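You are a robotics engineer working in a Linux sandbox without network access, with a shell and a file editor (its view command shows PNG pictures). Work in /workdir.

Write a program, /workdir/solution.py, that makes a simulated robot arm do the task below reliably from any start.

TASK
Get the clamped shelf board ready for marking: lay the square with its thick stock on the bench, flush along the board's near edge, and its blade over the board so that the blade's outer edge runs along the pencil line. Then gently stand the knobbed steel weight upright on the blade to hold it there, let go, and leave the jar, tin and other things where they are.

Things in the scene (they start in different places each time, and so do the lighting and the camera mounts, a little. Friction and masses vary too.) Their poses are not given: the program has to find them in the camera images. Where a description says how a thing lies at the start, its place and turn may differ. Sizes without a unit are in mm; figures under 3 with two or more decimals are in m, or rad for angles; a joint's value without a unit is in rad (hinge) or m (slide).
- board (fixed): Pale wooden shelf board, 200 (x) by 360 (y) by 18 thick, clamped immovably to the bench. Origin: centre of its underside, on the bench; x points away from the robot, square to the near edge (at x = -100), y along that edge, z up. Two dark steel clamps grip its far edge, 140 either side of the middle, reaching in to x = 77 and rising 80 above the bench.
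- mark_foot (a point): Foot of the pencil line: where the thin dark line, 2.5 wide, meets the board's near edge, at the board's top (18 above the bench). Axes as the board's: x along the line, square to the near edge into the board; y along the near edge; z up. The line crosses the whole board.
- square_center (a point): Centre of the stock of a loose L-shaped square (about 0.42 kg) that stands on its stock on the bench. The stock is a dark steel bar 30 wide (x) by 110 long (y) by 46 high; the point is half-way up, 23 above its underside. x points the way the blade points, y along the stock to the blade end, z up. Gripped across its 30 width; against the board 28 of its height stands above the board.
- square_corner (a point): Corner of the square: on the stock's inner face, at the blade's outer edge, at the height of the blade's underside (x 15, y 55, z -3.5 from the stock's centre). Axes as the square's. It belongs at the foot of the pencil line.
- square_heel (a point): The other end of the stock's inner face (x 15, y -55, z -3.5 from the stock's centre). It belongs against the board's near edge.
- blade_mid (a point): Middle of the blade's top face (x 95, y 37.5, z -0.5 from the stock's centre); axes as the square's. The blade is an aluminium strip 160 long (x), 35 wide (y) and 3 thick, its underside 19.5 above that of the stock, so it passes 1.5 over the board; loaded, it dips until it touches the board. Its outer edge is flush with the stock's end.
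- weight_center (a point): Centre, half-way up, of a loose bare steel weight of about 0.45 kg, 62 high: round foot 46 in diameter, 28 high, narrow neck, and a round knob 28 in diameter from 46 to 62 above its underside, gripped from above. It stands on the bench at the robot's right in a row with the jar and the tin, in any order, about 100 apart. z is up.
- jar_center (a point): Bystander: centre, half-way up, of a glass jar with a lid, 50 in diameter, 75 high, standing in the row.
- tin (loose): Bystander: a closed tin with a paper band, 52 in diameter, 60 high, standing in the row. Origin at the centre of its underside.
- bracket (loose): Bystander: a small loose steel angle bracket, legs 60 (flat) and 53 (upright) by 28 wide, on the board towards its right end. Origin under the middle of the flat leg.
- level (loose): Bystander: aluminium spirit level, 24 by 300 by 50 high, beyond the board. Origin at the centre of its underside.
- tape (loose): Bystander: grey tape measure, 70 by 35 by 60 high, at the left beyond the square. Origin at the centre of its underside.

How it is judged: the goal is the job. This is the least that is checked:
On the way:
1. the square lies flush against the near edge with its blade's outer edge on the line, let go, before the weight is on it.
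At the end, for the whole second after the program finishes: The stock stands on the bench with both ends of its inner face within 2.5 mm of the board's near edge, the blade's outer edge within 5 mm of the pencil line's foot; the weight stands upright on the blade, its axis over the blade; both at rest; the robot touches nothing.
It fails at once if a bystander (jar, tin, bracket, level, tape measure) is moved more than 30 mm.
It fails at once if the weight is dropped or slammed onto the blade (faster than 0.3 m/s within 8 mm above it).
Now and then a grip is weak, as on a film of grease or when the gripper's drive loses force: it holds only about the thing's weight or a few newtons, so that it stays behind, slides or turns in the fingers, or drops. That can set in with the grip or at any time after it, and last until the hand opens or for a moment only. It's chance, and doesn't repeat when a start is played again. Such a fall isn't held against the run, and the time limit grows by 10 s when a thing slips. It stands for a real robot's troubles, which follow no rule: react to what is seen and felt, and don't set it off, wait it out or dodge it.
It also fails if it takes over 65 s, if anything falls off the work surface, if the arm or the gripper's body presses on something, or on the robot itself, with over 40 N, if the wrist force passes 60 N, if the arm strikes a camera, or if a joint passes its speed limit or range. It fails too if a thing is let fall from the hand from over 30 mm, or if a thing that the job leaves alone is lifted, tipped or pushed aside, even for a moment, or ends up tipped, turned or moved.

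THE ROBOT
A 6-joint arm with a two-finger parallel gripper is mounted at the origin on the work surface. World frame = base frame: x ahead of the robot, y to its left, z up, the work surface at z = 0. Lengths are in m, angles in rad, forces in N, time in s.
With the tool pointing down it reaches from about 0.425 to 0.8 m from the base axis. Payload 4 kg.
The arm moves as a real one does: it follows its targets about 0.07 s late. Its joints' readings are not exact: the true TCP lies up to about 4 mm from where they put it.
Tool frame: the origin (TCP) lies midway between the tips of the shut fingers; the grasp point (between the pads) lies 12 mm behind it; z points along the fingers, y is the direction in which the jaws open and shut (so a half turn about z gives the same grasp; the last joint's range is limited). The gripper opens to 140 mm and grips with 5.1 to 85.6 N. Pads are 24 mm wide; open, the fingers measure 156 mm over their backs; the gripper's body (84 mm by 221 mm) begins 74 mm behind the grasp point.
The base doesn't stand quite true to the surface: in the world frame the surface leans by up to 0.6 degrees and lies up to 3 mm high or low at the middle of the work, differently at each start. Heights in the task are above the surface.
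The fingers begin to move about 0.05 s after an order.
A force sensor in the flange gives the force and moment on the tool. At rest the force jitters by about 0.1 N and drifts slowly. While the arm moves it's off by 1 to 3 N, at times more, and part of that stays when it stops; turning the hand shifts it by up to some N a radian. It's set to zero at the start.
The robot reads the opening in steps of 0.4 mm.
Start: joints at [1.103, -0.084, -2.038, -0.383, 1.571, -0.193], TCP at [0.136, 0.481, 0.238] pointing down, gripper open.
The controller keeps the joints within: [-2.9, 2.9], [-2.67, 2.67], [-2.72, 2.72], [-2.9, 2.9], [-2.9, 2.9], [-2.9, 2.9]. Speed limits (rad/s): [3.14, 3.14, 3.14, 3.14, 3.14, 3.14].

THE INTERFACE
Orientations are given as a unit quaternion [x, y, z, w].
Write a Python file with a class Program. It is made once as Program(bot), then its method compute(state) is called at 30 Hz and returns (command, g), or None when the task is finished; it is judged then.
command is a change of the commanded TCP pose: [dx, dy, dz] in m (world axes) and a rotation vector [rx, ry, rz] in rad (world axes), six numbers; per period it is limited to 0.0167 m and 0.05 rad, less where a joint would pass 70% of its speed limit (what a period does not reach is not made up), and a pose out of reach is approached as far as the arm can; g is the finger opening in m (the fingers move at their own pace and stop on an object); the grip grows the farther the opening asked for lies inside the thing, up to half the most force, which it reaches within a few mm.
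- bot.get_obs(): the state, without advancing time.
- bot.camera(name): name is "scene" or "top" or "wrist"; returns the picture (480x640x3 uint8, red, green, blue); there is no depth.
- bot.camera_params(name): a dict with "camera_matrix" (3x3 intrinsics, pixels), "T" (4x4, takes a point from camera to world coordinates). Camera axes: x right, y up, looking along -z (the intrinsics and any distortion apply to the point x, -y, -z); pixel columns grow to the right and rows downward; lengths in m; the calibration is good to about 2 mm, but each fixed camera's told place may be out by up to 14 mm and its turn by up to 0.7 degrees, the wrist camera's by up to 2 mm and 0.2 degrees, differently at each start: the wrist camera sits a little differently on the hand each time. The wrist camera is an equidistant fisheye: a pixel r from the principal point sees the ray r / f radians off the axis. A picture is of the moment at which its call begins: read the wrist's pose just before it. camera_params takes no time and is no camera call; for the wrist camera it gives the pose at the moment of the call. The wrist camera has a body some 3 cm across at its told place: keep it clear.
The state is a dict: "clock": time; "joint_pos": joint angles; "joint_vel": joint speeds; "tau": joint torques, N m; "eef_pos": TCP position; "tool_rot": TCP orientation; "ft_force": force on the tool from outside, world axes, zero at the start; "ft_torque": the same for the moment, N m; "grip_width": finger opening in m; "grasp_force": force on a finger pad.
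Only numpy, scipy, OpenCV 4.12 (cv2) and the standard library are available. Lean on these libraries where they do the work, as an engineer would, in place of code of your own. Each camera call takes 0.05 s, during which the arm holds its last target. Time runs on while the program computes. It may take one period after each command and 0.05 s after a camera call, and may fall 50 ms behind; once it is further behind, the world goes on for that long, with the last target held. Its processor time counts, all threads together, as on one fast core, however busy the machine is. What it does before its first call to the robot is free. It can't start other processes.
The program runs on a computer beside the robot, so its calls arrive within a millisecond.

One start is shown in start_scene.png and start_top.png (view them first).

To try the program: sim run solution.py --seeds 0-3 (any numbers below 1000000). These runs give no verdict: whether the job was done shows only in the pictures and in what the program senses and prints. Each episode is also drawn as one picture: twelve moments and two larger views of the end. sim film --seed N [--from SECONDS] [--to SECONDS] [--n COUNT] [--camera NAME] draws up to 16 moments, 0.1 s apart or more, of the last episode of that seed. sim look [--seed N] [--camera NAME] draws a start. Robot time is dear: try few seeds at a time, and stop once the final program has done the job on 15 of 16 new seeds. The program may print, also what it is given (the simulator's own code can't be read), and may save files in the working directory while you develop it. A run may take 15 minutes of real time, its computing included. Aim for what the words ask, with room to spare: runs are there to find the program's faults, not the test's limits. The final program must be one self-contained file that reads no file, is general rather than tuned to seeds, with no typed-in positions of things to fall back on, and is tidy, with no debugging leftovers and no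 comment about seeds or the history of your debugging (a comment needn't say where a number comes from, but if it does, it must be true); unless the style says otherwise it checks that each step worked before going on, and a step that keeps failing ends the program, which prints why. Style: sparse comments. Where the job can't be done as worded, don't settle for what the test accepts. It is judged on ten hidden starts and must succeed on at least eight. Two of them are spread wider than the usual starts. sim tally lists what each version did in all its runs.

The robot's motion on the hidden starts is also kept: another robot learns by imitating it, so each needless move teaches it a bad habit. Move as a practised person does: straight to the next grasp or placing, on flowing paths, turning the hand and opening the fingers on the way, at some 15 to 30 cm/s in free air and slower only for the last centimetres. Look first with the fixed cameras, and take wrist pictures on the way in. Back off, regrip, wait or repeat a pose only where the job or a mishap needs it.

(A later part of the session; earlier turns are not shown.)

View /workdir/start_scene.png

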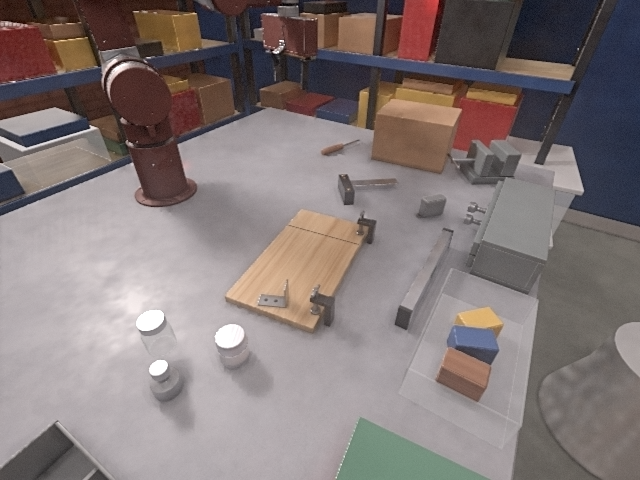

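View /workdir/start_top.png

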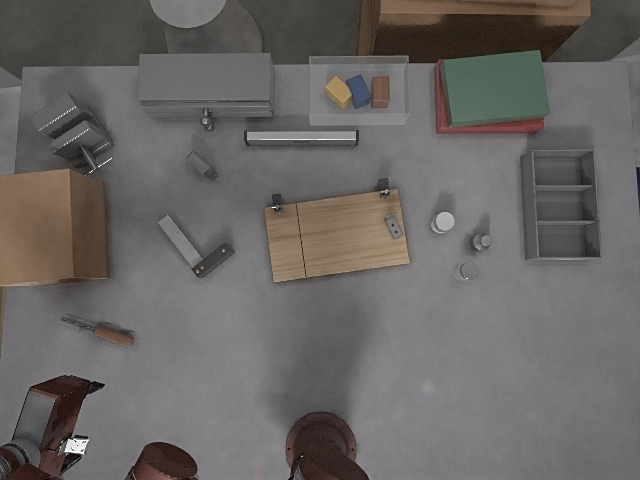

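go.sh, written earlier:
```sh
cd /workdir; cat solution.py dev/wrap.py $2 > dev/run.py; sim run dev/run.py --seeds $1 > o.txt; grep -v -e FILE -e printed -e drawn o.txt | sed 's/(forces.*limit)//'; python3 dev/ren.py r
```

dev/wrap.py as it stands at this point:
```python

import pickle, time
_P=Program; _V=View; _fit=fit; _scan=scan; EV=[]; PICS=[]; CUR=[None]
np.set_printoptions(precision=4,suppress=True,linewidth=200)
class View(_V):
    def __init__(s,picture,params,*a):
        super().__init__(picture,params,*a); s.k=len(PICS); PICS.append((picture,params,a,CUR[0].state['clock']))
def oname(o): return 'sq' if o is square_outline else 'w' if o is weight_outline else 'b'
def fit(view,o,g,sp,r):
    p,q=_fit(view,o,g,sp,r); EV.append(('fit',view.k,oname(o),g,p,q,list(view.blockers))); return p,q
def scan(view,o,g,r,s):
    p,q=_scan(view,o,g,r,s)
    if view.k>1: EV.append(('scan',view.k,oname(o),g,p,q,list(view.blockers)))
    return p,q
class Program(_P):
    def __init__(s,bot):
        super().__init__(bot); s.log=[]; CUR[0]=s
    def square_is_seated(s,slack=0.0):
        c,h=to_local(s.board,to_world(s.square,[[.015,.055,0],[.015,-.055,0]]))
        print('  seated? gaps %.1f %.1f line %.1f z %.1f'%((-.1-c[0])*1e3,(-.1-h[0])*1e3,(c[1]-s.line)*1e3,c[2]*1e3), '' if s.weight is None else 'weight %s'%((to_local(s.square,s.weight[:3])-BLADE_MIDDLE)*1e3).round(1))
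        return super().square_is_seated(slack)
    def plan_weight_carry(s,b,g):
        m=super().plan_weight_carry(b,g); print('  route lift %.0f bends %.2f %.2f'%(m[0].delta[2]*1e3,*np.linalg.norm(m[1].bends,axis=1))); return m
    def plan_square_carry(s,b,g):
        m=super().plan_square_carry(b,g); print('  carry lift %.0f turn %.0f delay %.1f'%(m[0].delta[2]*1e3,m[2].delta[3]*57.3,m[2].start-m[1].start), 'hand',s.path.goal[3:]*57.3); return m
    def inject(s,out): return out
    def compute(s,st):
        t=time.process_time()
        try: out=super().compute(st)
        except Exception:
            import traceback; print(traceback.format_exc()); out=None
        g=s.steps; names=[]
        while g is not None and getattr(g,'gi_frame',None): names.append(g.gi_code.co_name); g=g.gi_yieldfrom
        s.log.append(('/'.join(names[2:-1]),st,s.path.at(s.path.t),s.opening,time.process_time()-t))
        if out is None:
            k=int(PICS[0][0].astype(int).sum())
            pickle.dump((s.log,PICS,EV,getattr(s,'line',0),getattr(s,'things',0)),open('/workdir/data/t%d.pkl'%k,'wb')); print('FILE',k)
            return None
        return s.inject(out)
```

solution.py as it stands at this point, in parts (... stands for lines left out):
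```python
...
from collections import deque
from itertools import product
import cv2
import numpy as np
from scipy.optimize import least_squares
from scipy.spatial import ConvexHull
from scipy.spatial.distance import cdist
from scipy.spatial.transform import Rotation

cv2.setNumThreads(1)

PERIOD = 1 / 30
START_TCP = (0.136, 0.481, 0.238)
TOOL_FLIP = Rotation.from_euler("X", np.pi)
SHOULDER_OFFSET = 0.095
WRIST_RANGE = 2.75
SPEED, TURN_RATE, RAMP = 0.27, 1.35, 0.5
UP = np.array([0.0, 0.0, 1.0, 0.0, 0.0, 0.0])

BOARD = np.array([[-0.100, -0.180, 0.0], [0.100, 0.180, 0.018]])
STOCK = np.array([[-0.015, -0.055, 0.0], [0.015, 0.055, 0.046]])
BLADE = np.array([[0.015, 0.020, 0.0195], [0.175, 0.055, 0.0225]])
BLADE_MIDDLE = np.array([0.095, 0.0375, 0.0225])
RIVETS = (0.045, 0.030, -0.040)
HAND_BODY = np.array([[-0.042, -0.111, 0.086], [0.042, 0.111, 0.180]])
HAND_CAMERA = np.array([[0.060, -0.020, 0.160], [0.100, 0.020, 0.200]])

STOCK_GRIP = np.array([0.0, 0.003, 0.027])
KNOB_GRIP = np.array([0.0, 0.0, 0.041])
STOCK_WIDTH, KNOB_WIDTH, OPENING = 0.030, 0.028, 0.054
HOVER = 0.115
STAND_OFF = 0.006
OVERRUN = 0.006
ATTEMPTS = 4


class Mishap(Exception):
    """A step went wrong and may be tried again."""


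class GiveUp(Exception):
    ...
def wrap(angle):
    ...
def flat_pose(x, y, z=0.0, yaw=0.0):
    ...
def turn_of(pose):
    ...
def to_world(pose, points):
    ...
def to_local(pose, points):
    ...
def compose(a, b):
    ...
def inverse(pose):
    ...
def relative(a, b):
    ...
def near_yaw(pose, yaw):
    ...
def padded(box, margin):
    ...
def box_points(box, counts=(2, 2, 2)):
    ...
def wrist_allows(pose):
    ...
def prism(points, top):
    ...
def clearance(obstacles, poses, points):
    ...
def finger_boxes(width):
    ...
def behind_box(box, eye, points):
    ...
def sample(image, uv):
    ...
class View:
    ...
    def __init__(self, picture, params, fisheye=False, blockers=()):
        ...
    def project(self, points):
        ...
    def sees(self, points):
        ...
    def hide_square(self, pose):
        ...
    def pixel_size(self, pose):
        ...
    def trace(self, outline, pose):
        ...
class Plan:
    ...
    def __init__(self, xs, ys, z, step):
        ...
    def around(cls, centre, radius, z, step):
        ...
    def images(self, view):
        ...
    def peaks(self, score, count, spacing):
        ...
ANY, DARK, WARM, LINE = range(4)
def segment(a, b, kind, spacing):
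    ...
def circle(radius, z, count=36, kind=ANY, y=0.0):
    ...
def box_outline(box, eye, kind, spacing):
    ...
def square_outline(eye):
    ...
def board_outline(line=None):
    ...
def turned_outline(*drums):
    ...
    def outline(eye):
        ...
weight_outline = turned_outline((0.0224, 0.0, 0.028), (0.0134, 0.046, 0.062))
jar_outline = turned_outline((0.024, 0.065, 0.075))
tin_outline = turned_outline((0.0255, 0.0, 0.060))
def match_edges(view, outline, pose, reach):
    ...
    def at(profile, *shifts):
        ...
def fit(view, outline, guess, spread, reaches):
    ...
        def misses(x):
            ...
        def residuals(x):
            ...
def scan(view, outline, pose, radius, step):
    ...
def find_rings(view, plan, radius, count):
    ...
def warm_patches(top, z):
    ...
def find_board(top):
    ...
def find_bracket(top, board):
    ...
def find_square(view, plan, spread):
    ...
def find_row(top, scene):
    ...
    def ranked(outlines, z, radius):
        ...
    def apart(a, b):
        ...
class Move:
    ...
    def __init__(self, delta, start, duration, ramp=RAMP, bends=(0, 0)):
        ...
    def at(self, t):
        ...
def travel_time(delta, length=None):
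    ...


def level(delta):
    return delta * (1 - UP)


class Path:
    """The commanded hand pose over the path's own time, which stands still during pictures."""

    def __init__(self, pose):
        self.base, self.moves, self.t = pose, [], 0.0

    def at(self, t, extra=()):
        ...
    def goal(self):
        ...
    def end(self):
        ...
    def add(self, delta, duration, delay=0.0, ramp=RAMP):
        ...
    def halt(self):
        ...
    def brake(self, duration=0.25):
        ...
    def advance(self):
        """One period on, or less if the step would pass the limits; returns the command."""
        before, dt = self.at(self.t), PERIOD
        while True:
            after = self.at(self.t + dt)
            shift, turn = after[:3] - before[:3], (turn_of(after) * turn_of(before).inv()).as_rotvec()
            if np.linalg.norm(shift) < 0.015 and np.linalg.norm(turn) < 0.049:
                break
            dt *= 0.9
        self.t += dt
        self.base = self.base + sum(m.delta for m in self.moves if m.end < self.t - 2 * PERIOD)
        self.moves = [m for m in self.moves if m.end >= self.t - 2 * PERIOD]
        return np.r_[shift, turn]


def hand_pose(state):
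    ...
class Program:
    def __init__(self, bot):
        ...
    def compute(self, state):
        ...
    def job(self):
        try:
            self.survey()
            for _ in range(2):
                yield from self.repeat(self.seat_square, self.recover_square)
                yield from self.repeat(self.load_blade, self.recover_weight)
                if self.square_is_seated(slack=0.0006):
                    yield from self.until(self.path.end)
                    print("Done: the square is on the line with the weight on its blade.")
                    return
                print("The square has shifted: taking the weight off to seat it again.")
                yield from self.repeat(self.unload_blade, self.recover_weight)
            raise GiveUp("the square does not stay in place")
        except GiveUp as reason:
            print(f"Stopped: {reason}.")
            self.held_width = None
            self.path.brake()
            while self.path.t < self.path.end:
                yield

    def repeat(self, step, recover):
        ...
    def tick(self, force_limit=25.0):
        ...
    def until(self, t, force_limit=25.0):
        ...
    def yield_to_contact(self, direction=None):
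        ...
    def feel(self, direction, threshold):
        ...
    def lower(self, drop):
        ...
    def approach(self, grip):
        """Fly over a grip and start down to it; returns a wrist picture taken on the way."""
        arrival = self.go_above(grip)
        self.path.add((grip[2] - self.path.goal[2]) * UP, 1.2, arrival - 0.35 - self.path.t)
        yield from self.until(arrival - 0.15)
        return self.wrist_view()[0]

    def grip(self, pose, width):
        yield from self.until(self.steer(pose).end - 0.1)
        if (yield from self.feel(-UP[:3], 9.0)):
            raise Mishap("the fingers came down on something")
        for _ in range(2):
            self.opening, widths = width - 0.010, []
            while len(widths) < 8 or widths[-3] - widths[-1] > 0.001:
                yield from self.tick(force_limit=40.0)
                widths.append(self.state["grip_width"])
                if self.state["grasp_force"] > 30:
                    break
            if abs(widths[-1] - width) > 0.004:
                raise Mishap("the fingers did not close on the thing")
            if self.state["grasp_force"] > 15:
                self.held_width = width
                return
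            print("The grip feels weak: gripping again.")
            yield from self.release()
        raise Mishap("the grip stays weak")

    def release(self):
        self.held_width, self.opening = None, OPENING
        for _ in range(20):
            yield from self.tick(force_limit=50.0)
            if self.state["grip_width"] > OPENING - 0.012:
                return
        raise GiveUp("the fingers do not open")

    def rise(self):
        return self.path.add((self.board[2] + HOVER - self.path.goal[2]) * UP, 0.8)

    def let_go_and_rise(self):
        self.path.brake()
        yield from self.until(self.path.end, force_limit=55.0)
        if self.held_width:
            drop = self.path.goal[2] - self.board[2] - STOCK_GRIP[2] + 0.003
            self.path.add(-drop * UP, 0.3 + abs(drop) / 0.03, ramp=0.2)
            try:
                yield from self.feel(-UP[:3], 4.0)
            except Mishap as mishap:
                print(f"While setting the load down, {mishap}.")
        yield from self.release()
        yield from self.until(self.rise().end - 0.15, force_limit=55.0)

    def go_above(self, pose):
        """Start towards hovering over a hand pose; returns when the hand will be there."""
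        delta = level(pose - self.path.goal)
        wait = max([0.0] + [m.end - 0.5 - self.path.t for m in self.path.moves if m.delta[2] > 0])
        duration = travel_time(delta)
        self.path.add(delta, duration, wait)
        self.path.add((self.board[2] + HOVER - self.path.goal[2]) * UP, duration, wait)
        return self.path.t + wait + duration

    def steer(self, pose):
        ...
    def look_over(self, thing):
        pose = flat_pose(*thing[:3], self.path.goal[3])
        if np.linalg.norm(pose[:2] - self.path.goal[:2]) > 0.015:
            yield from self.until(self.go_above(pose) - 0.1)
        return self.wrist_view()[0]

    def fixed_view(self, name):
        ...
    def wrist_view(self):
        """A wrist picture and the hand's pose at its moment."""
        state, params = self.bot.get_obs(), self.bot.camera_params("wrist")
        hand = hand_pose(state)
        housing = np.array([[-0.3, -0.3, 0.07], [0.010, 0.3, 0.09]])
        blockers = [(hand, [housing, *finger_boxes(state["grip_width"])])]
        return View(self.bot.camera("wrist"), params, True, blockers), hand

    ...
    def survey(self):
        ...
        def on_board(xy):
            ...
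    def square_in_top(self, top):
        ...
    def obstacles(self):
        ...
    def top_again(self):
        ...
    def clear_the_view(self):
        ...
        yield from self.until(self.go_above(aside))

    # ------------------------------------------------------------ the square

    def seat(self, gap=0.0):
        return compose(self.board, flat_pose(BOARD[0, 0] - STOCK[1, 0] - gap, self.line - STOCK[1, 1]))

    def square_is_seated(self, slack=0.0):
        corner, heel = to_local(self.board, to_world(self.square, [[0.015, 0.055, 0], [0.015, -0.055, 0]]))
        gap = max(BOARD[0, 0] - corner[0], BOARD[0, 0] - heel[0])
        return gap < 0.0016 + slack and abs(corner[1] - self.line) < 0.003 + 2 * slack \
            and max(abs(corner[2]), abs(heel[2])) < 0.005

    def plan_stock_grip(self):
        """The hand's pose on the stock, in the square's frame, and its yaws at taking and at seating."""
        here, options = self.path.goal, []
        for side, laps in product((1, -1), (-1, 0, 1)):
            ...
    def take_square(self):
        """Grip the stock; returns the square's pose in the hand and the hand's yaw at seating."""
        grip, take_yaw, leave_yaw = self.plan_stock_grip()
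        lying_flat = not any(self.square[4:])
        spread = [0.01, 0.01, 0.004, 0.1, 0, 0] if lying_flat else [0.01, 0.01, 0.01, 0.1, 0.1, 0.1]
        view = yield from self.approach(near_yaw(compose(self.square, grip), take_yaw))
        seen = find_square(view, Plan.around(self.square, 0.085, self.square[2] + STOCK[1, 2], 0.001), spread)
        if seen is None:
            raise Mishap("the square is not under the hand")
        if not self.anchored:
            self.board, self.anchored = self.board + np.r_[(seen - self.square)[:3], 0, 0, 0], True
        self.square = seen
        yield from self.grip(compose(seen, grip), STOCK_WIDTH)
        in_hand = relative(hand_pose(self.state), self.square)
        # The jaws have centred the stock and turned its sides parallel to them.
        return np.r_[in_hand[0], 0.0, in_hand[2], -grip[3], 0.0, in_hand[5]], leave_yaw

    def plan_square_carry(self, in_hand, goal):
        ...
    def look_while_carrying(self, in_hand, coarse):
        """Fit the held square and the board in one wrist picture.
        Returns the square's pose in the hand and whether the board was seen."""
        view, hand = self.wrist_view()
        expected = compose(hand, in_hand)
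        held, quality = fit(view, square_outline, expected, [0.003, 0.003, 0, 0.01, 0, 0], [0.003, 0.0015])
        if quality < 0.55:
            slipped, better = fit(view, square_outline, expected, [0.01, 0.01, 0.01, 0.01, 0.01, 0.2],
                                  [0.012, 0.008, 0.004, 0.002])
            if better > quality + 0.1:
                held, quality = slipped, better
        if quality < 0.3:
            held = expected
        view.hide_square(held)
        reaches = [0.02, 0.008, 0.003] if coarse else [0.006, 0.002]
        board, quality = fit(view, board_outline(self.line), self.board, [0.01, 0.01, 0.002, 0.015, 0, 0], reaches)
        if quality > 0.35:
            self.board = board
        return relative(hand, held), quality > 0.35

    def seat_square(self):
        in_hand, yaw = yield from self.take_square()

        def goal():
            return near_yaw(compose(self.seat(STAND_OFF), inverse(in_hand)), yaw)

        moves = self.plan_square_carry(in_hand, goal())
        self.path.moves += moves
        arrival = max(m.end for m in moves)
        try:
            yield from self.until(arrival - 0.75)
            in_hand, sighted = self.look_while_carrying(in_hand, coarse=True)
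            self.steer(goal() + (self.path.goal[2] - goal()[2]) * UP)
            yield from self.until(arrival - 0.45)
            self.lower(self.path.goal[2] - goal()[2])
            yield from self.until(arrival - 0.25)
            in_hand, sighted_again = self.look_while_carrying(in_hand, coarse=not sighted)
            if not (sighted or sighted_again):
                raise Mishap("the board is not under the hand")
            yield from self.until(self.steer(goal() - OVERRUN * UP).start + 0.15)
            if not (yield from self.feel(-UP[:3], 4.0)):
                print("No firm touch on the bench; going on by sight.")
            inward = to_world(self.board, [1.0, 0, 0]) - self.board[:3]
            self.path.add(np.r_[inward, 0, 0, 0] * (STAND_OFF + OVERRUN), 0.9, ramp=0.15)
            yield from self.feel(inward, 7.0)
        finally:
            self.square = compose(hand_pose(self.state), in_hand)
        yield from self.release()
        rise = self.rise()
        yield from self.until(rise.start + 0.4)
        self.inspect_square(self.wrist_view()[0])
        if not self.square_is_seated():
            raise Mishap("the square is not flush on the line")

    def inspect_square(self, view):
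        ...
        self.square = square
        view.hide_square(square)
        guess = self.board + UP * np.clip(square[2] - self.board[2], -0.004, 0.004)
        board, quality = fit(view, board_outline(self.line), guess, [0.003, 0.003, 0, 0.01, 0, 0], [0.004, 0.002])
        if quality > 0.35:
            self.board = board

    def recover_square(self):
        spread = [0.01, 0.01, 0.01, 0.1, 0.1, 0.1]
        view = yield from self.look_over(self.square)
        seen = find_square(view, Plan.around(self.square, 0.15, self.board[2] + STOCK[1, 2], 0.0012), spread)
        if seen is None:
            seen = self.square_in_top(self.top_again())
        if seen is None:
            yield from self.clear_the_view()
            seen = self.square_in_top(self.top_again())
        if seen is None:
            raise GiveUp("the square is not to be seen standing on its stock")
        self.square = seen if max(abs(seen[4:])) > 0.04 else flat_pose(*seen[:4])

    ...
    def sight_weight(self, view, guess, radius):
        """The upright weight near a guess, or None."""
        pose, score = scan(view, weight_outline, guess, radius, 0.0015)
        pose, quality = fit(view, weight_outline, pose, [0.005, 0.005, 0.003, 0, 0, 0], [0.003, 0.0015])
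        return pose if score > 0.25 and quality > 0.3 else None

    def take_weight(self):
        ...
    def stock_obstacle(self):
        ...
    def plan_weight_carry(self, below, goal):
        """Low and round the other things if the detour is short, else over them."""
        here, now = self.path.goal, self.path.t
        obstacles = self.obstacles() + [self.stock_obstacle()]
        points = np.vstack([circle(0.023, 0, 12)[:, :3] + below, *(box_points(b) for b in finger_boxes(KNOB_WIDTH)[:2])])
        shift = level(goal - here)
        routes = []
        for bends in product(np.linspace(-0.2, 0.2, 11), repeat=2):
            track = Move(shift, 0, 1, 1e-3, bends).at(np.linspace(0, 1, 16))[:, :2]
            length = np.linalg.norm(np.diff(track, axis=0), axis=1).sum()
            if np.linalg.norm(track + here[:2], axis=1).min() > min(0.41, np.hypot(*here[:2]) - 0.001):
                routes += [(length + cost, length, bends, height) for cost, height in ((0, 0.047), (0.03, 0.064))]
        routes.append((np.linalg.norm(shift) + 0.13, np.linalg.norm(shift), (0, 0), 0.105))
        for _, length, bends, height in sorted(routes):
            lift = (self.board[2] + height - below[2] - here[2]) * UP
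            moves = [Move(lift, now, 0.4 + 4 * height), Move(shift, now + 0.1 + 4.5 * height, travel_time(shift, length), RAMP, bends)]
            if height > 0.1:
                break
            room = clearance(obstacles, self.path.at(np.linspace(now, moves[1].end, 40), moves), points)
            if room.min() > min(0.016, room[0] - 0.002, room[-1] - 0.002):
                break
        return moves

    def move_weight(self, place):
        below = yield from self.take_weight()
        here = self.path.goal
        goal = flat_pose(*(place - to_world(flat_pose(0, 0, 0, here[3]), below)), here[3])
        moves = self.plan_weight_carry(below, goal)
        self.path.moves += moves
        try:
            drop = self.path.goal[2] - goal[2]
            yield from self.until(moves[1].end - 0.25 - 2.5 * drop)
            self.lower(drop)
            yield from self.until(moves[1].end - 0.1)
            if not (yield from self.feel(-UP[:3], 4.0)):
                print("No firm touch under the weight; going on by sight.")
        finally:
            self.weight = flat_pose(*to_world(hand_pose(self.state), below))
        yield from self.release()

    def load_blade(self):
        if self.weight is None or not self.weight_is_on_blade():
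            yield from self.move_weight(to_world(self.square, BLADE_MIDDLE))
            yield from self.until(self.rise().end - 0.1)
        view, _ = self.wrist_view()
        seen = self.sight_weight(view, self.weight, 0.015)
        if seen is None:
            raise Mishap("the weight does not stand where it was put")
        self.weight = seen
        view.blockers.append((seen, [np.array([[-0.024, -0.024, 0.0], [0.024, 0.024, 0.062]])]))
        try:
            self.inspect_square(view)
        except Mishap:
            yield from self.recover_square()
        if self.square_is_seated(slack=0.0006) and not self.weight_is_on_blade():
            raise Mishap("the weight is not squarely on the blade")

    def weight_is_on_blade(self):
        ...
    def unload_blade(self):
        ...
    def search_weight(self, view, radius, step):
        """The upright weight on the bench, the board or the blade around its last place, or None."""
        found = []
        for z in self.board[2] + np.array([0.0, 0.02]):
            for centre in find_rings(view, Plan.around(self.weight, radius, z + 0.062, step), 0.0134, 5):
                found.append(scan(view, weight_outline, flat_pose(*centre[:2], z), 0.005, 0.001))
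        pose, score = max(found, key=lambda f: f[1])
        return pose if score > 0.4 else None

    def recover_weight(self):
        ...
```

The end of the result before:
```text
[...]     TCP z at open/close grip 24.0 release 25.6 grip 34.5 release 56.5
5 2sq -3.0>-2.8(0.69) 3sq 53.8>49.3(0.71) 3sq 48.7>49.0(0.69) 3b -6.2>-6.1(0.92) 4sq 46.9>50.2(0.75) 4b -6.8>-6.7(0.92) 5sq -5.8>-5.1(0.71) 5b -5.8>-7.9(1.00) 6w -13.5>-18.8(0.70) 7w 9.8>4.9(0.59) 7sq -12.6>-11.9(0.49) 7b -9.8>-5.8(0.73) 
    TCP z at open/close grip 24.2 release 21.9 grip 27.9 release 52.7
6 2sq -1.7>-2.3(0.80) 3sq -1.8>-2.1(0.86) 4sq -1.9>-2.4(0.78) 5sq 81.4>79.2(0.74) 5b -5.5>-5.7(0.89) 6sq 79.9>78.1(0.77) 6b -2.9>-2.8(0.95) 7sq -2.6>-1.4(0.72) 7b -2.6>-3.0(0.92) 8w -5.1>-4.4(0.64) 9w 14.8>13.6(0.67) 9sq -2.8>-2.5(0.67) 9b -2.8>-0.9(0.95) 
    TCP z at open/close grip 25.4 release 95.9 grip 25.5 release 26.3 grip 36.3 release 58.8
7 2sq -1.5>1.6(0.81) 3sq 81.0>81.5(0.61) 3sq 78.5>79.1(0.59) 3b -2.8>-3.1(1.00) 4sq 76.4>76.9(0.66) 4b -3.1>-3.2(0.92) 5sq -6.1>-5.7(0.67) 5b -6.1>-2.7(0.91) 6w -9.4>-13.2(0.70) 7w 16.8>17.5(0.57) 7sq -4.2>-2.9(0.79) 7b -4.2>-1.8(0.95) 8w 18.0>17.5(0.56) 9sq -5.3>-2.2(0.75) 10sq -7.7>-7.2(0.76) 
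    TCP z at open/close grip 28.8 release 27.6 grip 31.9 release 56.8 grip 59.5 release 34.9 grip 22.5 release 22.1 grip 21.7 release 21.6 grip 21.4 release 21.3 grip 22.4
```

```bash
cd /workdir; python3 - <<'E'
s=open('solution.py').read()
def rep(a,b,n=1):
    global s
    assert s.count(a)==n,(s.count(a),a)
    s=s.replace(a,b)
def between(a,b,new):
    global s
    i=s.index(a); j=s.index(b,i); s=s[:i]+new+s[j:]
rep("OVERRUN = 0.006","OVERRUN = 0.014")
rep("0.003, 0.027]","0.003, 0.026]")
# path: lead around pictures
rep('''        self.base, self.moves, self.t = pose, [], 0.0
''','''        self.base, self.moves, self.t = pose, [], 0.0
        self.lead = 0.0
''')
rep('''over the path's own time, which stands still during pictures."""''','''over the path's own time."""''')
rep('''        """One period on, or less if the step would pass the limits; returns the command."""
        before, dt = self.at(self.t), PERIOD
''','''        """One period and any lead on, or less if that would pass the limits; returns the command."""
        before, dt, self.lead = self.at(self.t), PERIOD + self.lead, 0.0
''')
rep('''            if np.linalg.norm(shift) < 0.015 and np.linalg.norm(turn) < 0.049:
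''','''            wrist = turn[2] - np.arctan2(after[1], after[0]) + np.arctan2(before[1], before[0])
            if np.linalg.norm(shift) < 0.015 and np.linalg.norm(turn) < 0.049 and abs(wrist) < 0.067:
''')
rep('''        """A wrist picture and the hand's pose at its moment."""
''','''        """A wrist picture and the hand's pose at its moment.
        The steps before and after it make up for the hold, so that the motion stays even."""
        self.path.lead = PICTURE_TIME / 2
        yield from self.tick()
        self.path.lead = PICTURE_TIME / 2
''')
rep("PERIOD = 1 / 30\n","PERIOD, PICTURE_TIME = 1 / 30, 0.05\n")
rep('''        yield from self.until(arrival - 0.15)
        return self.wrist_view()[0]''','''        yield from self.until(arrival - 0.21)
        return (yield from self.wrist_view())[0]''')
rep('''            yield from self.until(self.go_above(pose) - 0.1)
        return self.wrist_view()[0]''','''            yield from self.until(self.go_above(pose) - 0.15)
        return (yield from self.wrist_view())[0]''')
between("    def rise(self)","    def go_above",'''    def rise(self):
        height = self.board[2] + HOVER - self.path.goal[2]
        return self.path.add(height * UP, 0.4 + 4.5 * abs(height))

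    def let_go_and_rise(self):
        self.path.brake()
        if self.held_width:
            yield from self.until(self.path.end, force_limit=55.0)
            drop = self.path.goal[2] - self.board[2] - STOCK_GRIP[2] + 0.003
            self.path.add(-drop * UP, 0.3 + abs(drop) / 0.03, ramp=0.2)
            try:
                yield from self.feel(-UP[:3], TOUCH)
            except Mishap as mishap:
                print(f"While setting the load down, {mishap}.")
        yield from self.release()
        yield from self.until(self.rise().end - 0.15, force_limit=55.0)

''')
rep("ATTEMPTS = 4\n","TOUCH = 3.5\nATTEMPTS = 5\n")
rep('''    def square_is_seated(self, slack=0.0):
        corner, heel = to_local(self.board, to_world(self.square, [[0.015, 0.055, 0], [0.015, -0.055, 0]]))
        gap = max(BOARD[0, 0] - corner[0], BOARD[0, 0] - heel[0])
        return gap < 0.0016 + slack and abs(corner[1] - self.line) < 0.003 + 2 * slack \\
            and max(abs(corner[2]), abs(heel[2])) < 0.005
''','''    def square_is_seated(self, slack=0.0):
        corner, heel = to_local(self.board, to_world(self.square, INNER_FACE)) - [BOARD[0, 0], self.line, 0]
        return all(-0.0019 - slack < p[0] < 0.003 and abs(p[2]) < 0.006 for p in (corner, heel)) \\
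            and abs(corner[1]) < 0.0033 + 2 * slack
''')
rep("slack=0.0006","slack=0.0005",2)
rep("RIVETS = ","INNER_FACE = np.array([[0.015, 0.055, 0.0], [0.015, -0.055, 0.0]])\nRIVETS = ")
rep('''        yield from self.grip(compose(seen, grip), STOCK_WIDTH)
''','''        # Beside the board, the jaws must draw the stock away from it and not squeeze it against it.
        board = [prism(to_world(self.board, box_points(BOARD)), self.board[2] + BOARD[1, 2])]
        inner, outer = (clearance(board, seen, box_points(STOCK, (1, 7, 1)) * [side, 1, 1])[0] for side in (-1, 1))
        if min(inner, outer) < 0.006:
            grip[0] += np.copysign(0.004, inner - outer)
        yield from self.grip(compose(seen, grip), STOCK_WIDTH)
''')
between("        view, hand = self.wrist_view()\n        expected","        if quality < 0.3:\n            held",'''        view, hand = yield from self.wrist_view()
        expected = compose(hand, in_hand)
        held, quality = fit(view, square_outline, expected, [0.003, 0.003, 0.005, 0.01, 0, 0], [0.005, 0.003, 0.0015])
        if quality < 0.62:
            turned, better = fit(view, square_outline, expected, [0.01, 0.01, 0.01, 0.01, 0.01, 0.2],
                                 [0.012, 0.008, 0.004, 0.002])
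            if better > quality + 0.1:
                held, quality = turned, better
''')
between("            yield from self.until(arrival - 0.75)","        finally:",'''            yield from self.until(arrival - 0.8)
            in_hand, sighted = yield from self.look_while_carrying(in_hand, coarse=True)
            self.steer(goal() + (self.path.goal[2] - goal()[2]) * UP)
            yield from self.until(arrival - 0.45)
            self.lower(self.path.goal[2] - goal()[2])
            yield from self.until(arrival - 0.28)
            in_hand, sighted_again = yield from self.look_while_carrying(in_hand, coarse=not sighted)
            if not (sighted or sighted_again):
                raise Mishap("the board is not under the hand")
            yield from self.until(self.steer(goal() - OVERRUN * UP).start + 0.15)
            if not (yield from self.feel(-UP[:3], TOUCH)):
                raise Mishap("the square did not touch the bench")
            yield from self.slide_home(in_hand)
''')
between("        yield from self.until(rise.start + 0.4)","    def recover_square",'''        yield from self.until(rise.start + 0.38)
        view, _ = yield from self.wrist_view()
        if not self.inspect_square(view):
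            raise Mishap("the square is not where it was put")
        if not self.square_is_seated():
            raise Mishap("the square is not flush on the line")

    def slide_home(self, in_hand):
        """With the stock on the bench, slide it up to the board's edge."""
        # The touch tells the corner's true height, and with it its place on the camera's line of sight.
        corner = to_world(compose(hand_pose(self.state), in_hand), INNER_FACE[0])
        sight = corner - np.array(self.bot.camera_params("wrist")["T"])[:3, 3]
        corner += sight * np.clip(self.board[2] - corner[2], -0.004, 0.004) / sight[2]
        inward, along, _ = turn_of(self.board).as_matrix().T
        self.path.add(np.r_[along, 0, 0, 0] * (self.line - to_local(self.board, corner)[1]), 0.35)
        self.path.add(np.r_[inward, 0, 0, 0] * (STAND_OFF + 0.007), 1.0, ramp=0.15)
        yield from self.feel(inward, 7.0)

    def inspect_square(self, view):
        """Fit the board and the square in the same picture, so that calibration errors cancel.
        Returns whether the square stands on the bench about where it was last known."""
        guess = flat_pose(*self.square[:2], self.board[2], self.square[3])
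        others = list(view.blockers)
        view.hide_square(guess)
        board, quality = fit(view, board_outline(self.line), self.board, [0.004, 0.004, 0.002, 0.01, 0, 0], [0.005, 0.002])
        if quality > 0.5:
            self.board = board
        guess[2] = self.board[2]
        view.blockers = others + [(self.board, [padded(BOARD, -0.002)])]
        square, quality = fit(view, square_outline, guess, [0.005, 0.005, 0, 0.03, 0, 0], [0.006, 0.003, 0.0015])
        if quality > 0.4:
            self.square = square
        return quality > 0.4

''')
rep("[0.005, 0.005, 0.003, 0, 0, 0]","[0.005, 0.005, 0, 0, 0, 0]")
rep("+ 0.13, np.linalg.norm(shift), (0, 0), 0.105)","+ 0.085, np.linalg.norm(shift), (0, 0), 0.1)")
rep("            if height > 0.1:\n","            if height == 0.1:\n")
rep('''            if not (yield from self.feel(-UP[:3], 4.0)):
                print("No firm touch under the weight; going on by sight.")
''','''            if not (yield from self.feel(-UP[:3], TOUCH)):
                raise Mishap("the weight did not touch down")
''')
rep('''        yield from self.release()

    def load_blade''','''        self.weight[2] = place[2]
        yield from self.release()

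    def load_blade''')
rep('''            yield from self.until(self.rise().end - 0.1)
        view, _ = self.wrist_view()
''','''            yield from self.until(self.rise().end - 0.1)
        view, _ = yield from self.wrist_view()
''')
rep('''        try:
            self.inspect_square(view)
        except Mishap:
            yield from self.recover_square()
''','''        if not self.inspect_square(view):
            yield from self.recover_square()
''')
rep("np.array([0.0, 0.02])","np.array([0.0, 0.02])")
open('solution.py','w').write(s)
s=open('/workdir/dev/wrap.py').read()
s=s.replace("    def inject(","""    def slide_home(s,ih):
        c=to_local(s.board,to_world(compose(hand_pose(s.state),ih),INNER_FACE[0]))-[-.1,s.line,0]; print('  touch corner',(c*1e3).round(1),'in hand',(ih*[1e3,1e3,1e3,57.3,57.3,57.3]).round(1)); return (yield from super().slide_home(ih))
    def inject(""")
open('/workdir/dev/wrap.py','w').write(s)
E
bash dev/go.sh 2,3,5,7,8,9
```

```text
seed 2: ran (17.25 s, 0.32 s of it while the program computed)
  peaks : {'wrist_N': 14.73, 'joint_speed': 0.53}
      carry lift 55 turn 58 delay 0.0 hand [24.7678  0.      0.    ]
      touch corner [-5.2  0.5 -2.1] in hand [ -4.3  -2.2 -29.2 -89.9   0.   -0. ]
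      seated? gaps 0.6 0.2 line -0.4 z 0.0 
      route lift 101 bends 0.00 0.00
      seated? gaps -0.4 -0.8 line 0.2 z 0.0 weight [ 3.4 -2.5 -0.3]
      seated? gaps -0.4 -0.8 line 0.2 z 0.0 weight [ 3.4 -2.5 -0.3]
    Done: the square is on the line with the weight on its blade.
seed 3: ran (15.63 s, 0.2 s of it while the program computed)
  peaks : {'wrist_N': 12.81, 'joint_speed': 0.37}
      carry lift 56 turn -113 delay 0.0 hand [24.63  0.    0.  ]
      touch corner [-4.7  0.  -1.7] in hand [  3.   -2.  -27.2  90.1  -0.    0. ]
      seated? gaps 1.2 0.2 line -0.8 z 0.0 
      route lift 48 bends 0.04 0.04
      seated? gaps 0.5 0.1 line -0.8 z 0.0 weight [ 0.  -0.9  1.2]
      seated? gaps 0.5 0.1 line -0.8 z 0.0 weight [ 0.  -0.9  1.2]
    Done: the square is on the line with the weight on its blade.
seed 5: ran (17.15 s, 0.28 s of it while the program computed)
  peaks : {'wrist_N': 12.33, 'joint_speed': 0.57}
      carry lift 56 turn 161 delay 0.0 hand [-74.9876   0.       0.    ]
      touch corner [-5.4  0.1 -1.9] in hand [ -3.4  -2.4 -29.5 -90.1   0.1  -0. ]
      seated? gaps 0.4 0.1 line -0.6 z 0.0 
      route lift 65 bends 0.12 0.08
      seated? gaps -0.5 -0.7 line -0.0 z 0.0 weight [ 1.5 -1.  -1.5]
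      seated? gaps -0.5 -0.7 line -0.0 z 0.0 weight [ 1.5 -1.  -1.5]
    Done: the square is on the line with the weight on its blade.
seed 7: ran (17.21 s, 0.31 s of it while the program computed)
  peaks : {'wrist_N': 13.21, 'joint_speed': 0.53}
      carry lift 81 turn 120 delay 0.0 hand [-34.2674  25.785    0.    ]
      touch corner [-5.4  0.  -1.4] in hand [  8.8  -1.3 -31.4 -89.9  -0.1  25.8]
      seated? gaps 0.6 1.0 line 1.5 z 0.0 
      route lift 101 bends 0.00 0.00
      seated? gaps -0.0 -0.5 line 1.2 z 0.0 weight [ 2.8 -3.2 -0.8]
      seated? gaps -0.0 -0.5 line 1.2 z 0.0 weight [ 2.8 -3.2 -0.8]
    Done: the square is on the line with the weight on its blade.
seed 8: ran (15.74 s, 0.21 s of it while the program computed)
  peaks : {'wrist_N': 12.62, 'joint_speed': 0.4}
      carry lift 56 turn 2 delay 0.0 hand [93.0233  0.      0.    ]
      touch corner [-5.   0.1  3.1] in hand [ -1.8  -1.1 -31.5 -90.3   0.   -0. ]
      seated? gaps 0.6 0.6 line -2.4 z 0.0 
      route lift 64 bends 0.04 0.04
      seated? gaps 0.1 0.0 line -2.3 z 0.0 weight [ 3.2 -0.6 -0.4]
      seated? gaps 0.1 0.0 line -2.3 z 0.0 weight [ 3.2 -0.6 -0.4]
    Done: the square is on the line with the weight on its blade.
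seed 9: ran (16.46 s, 0.19 s of it while the program computed)
  peaks : {'wrist_N': 13.23, 'joint_speed': 0.49}
      carry lift 81 turn -78 delay 0.0 hand [172.1015   0.       0.    ]
      touch corner [-5.3 -0.1  1.7] in hand [ -4.3  -2.9 -28.8 -89.6  -0.   -0. ]
      seated? gaps 0.5 0.2 line 0.6 z 0.0 
      route lift 48 bends 0.08 0.00
      seated? gaps -0.2 -0.1 line 1.1 z 0.0 weight [ 4.1  0.1 -0.2]
      seated? gaps -0.2 -0.1 line 1.1 z 0.0 weight [ 4.1  0.1 -0.2]
    Done: the square is on the line with the weight on its blade.
6 run
```

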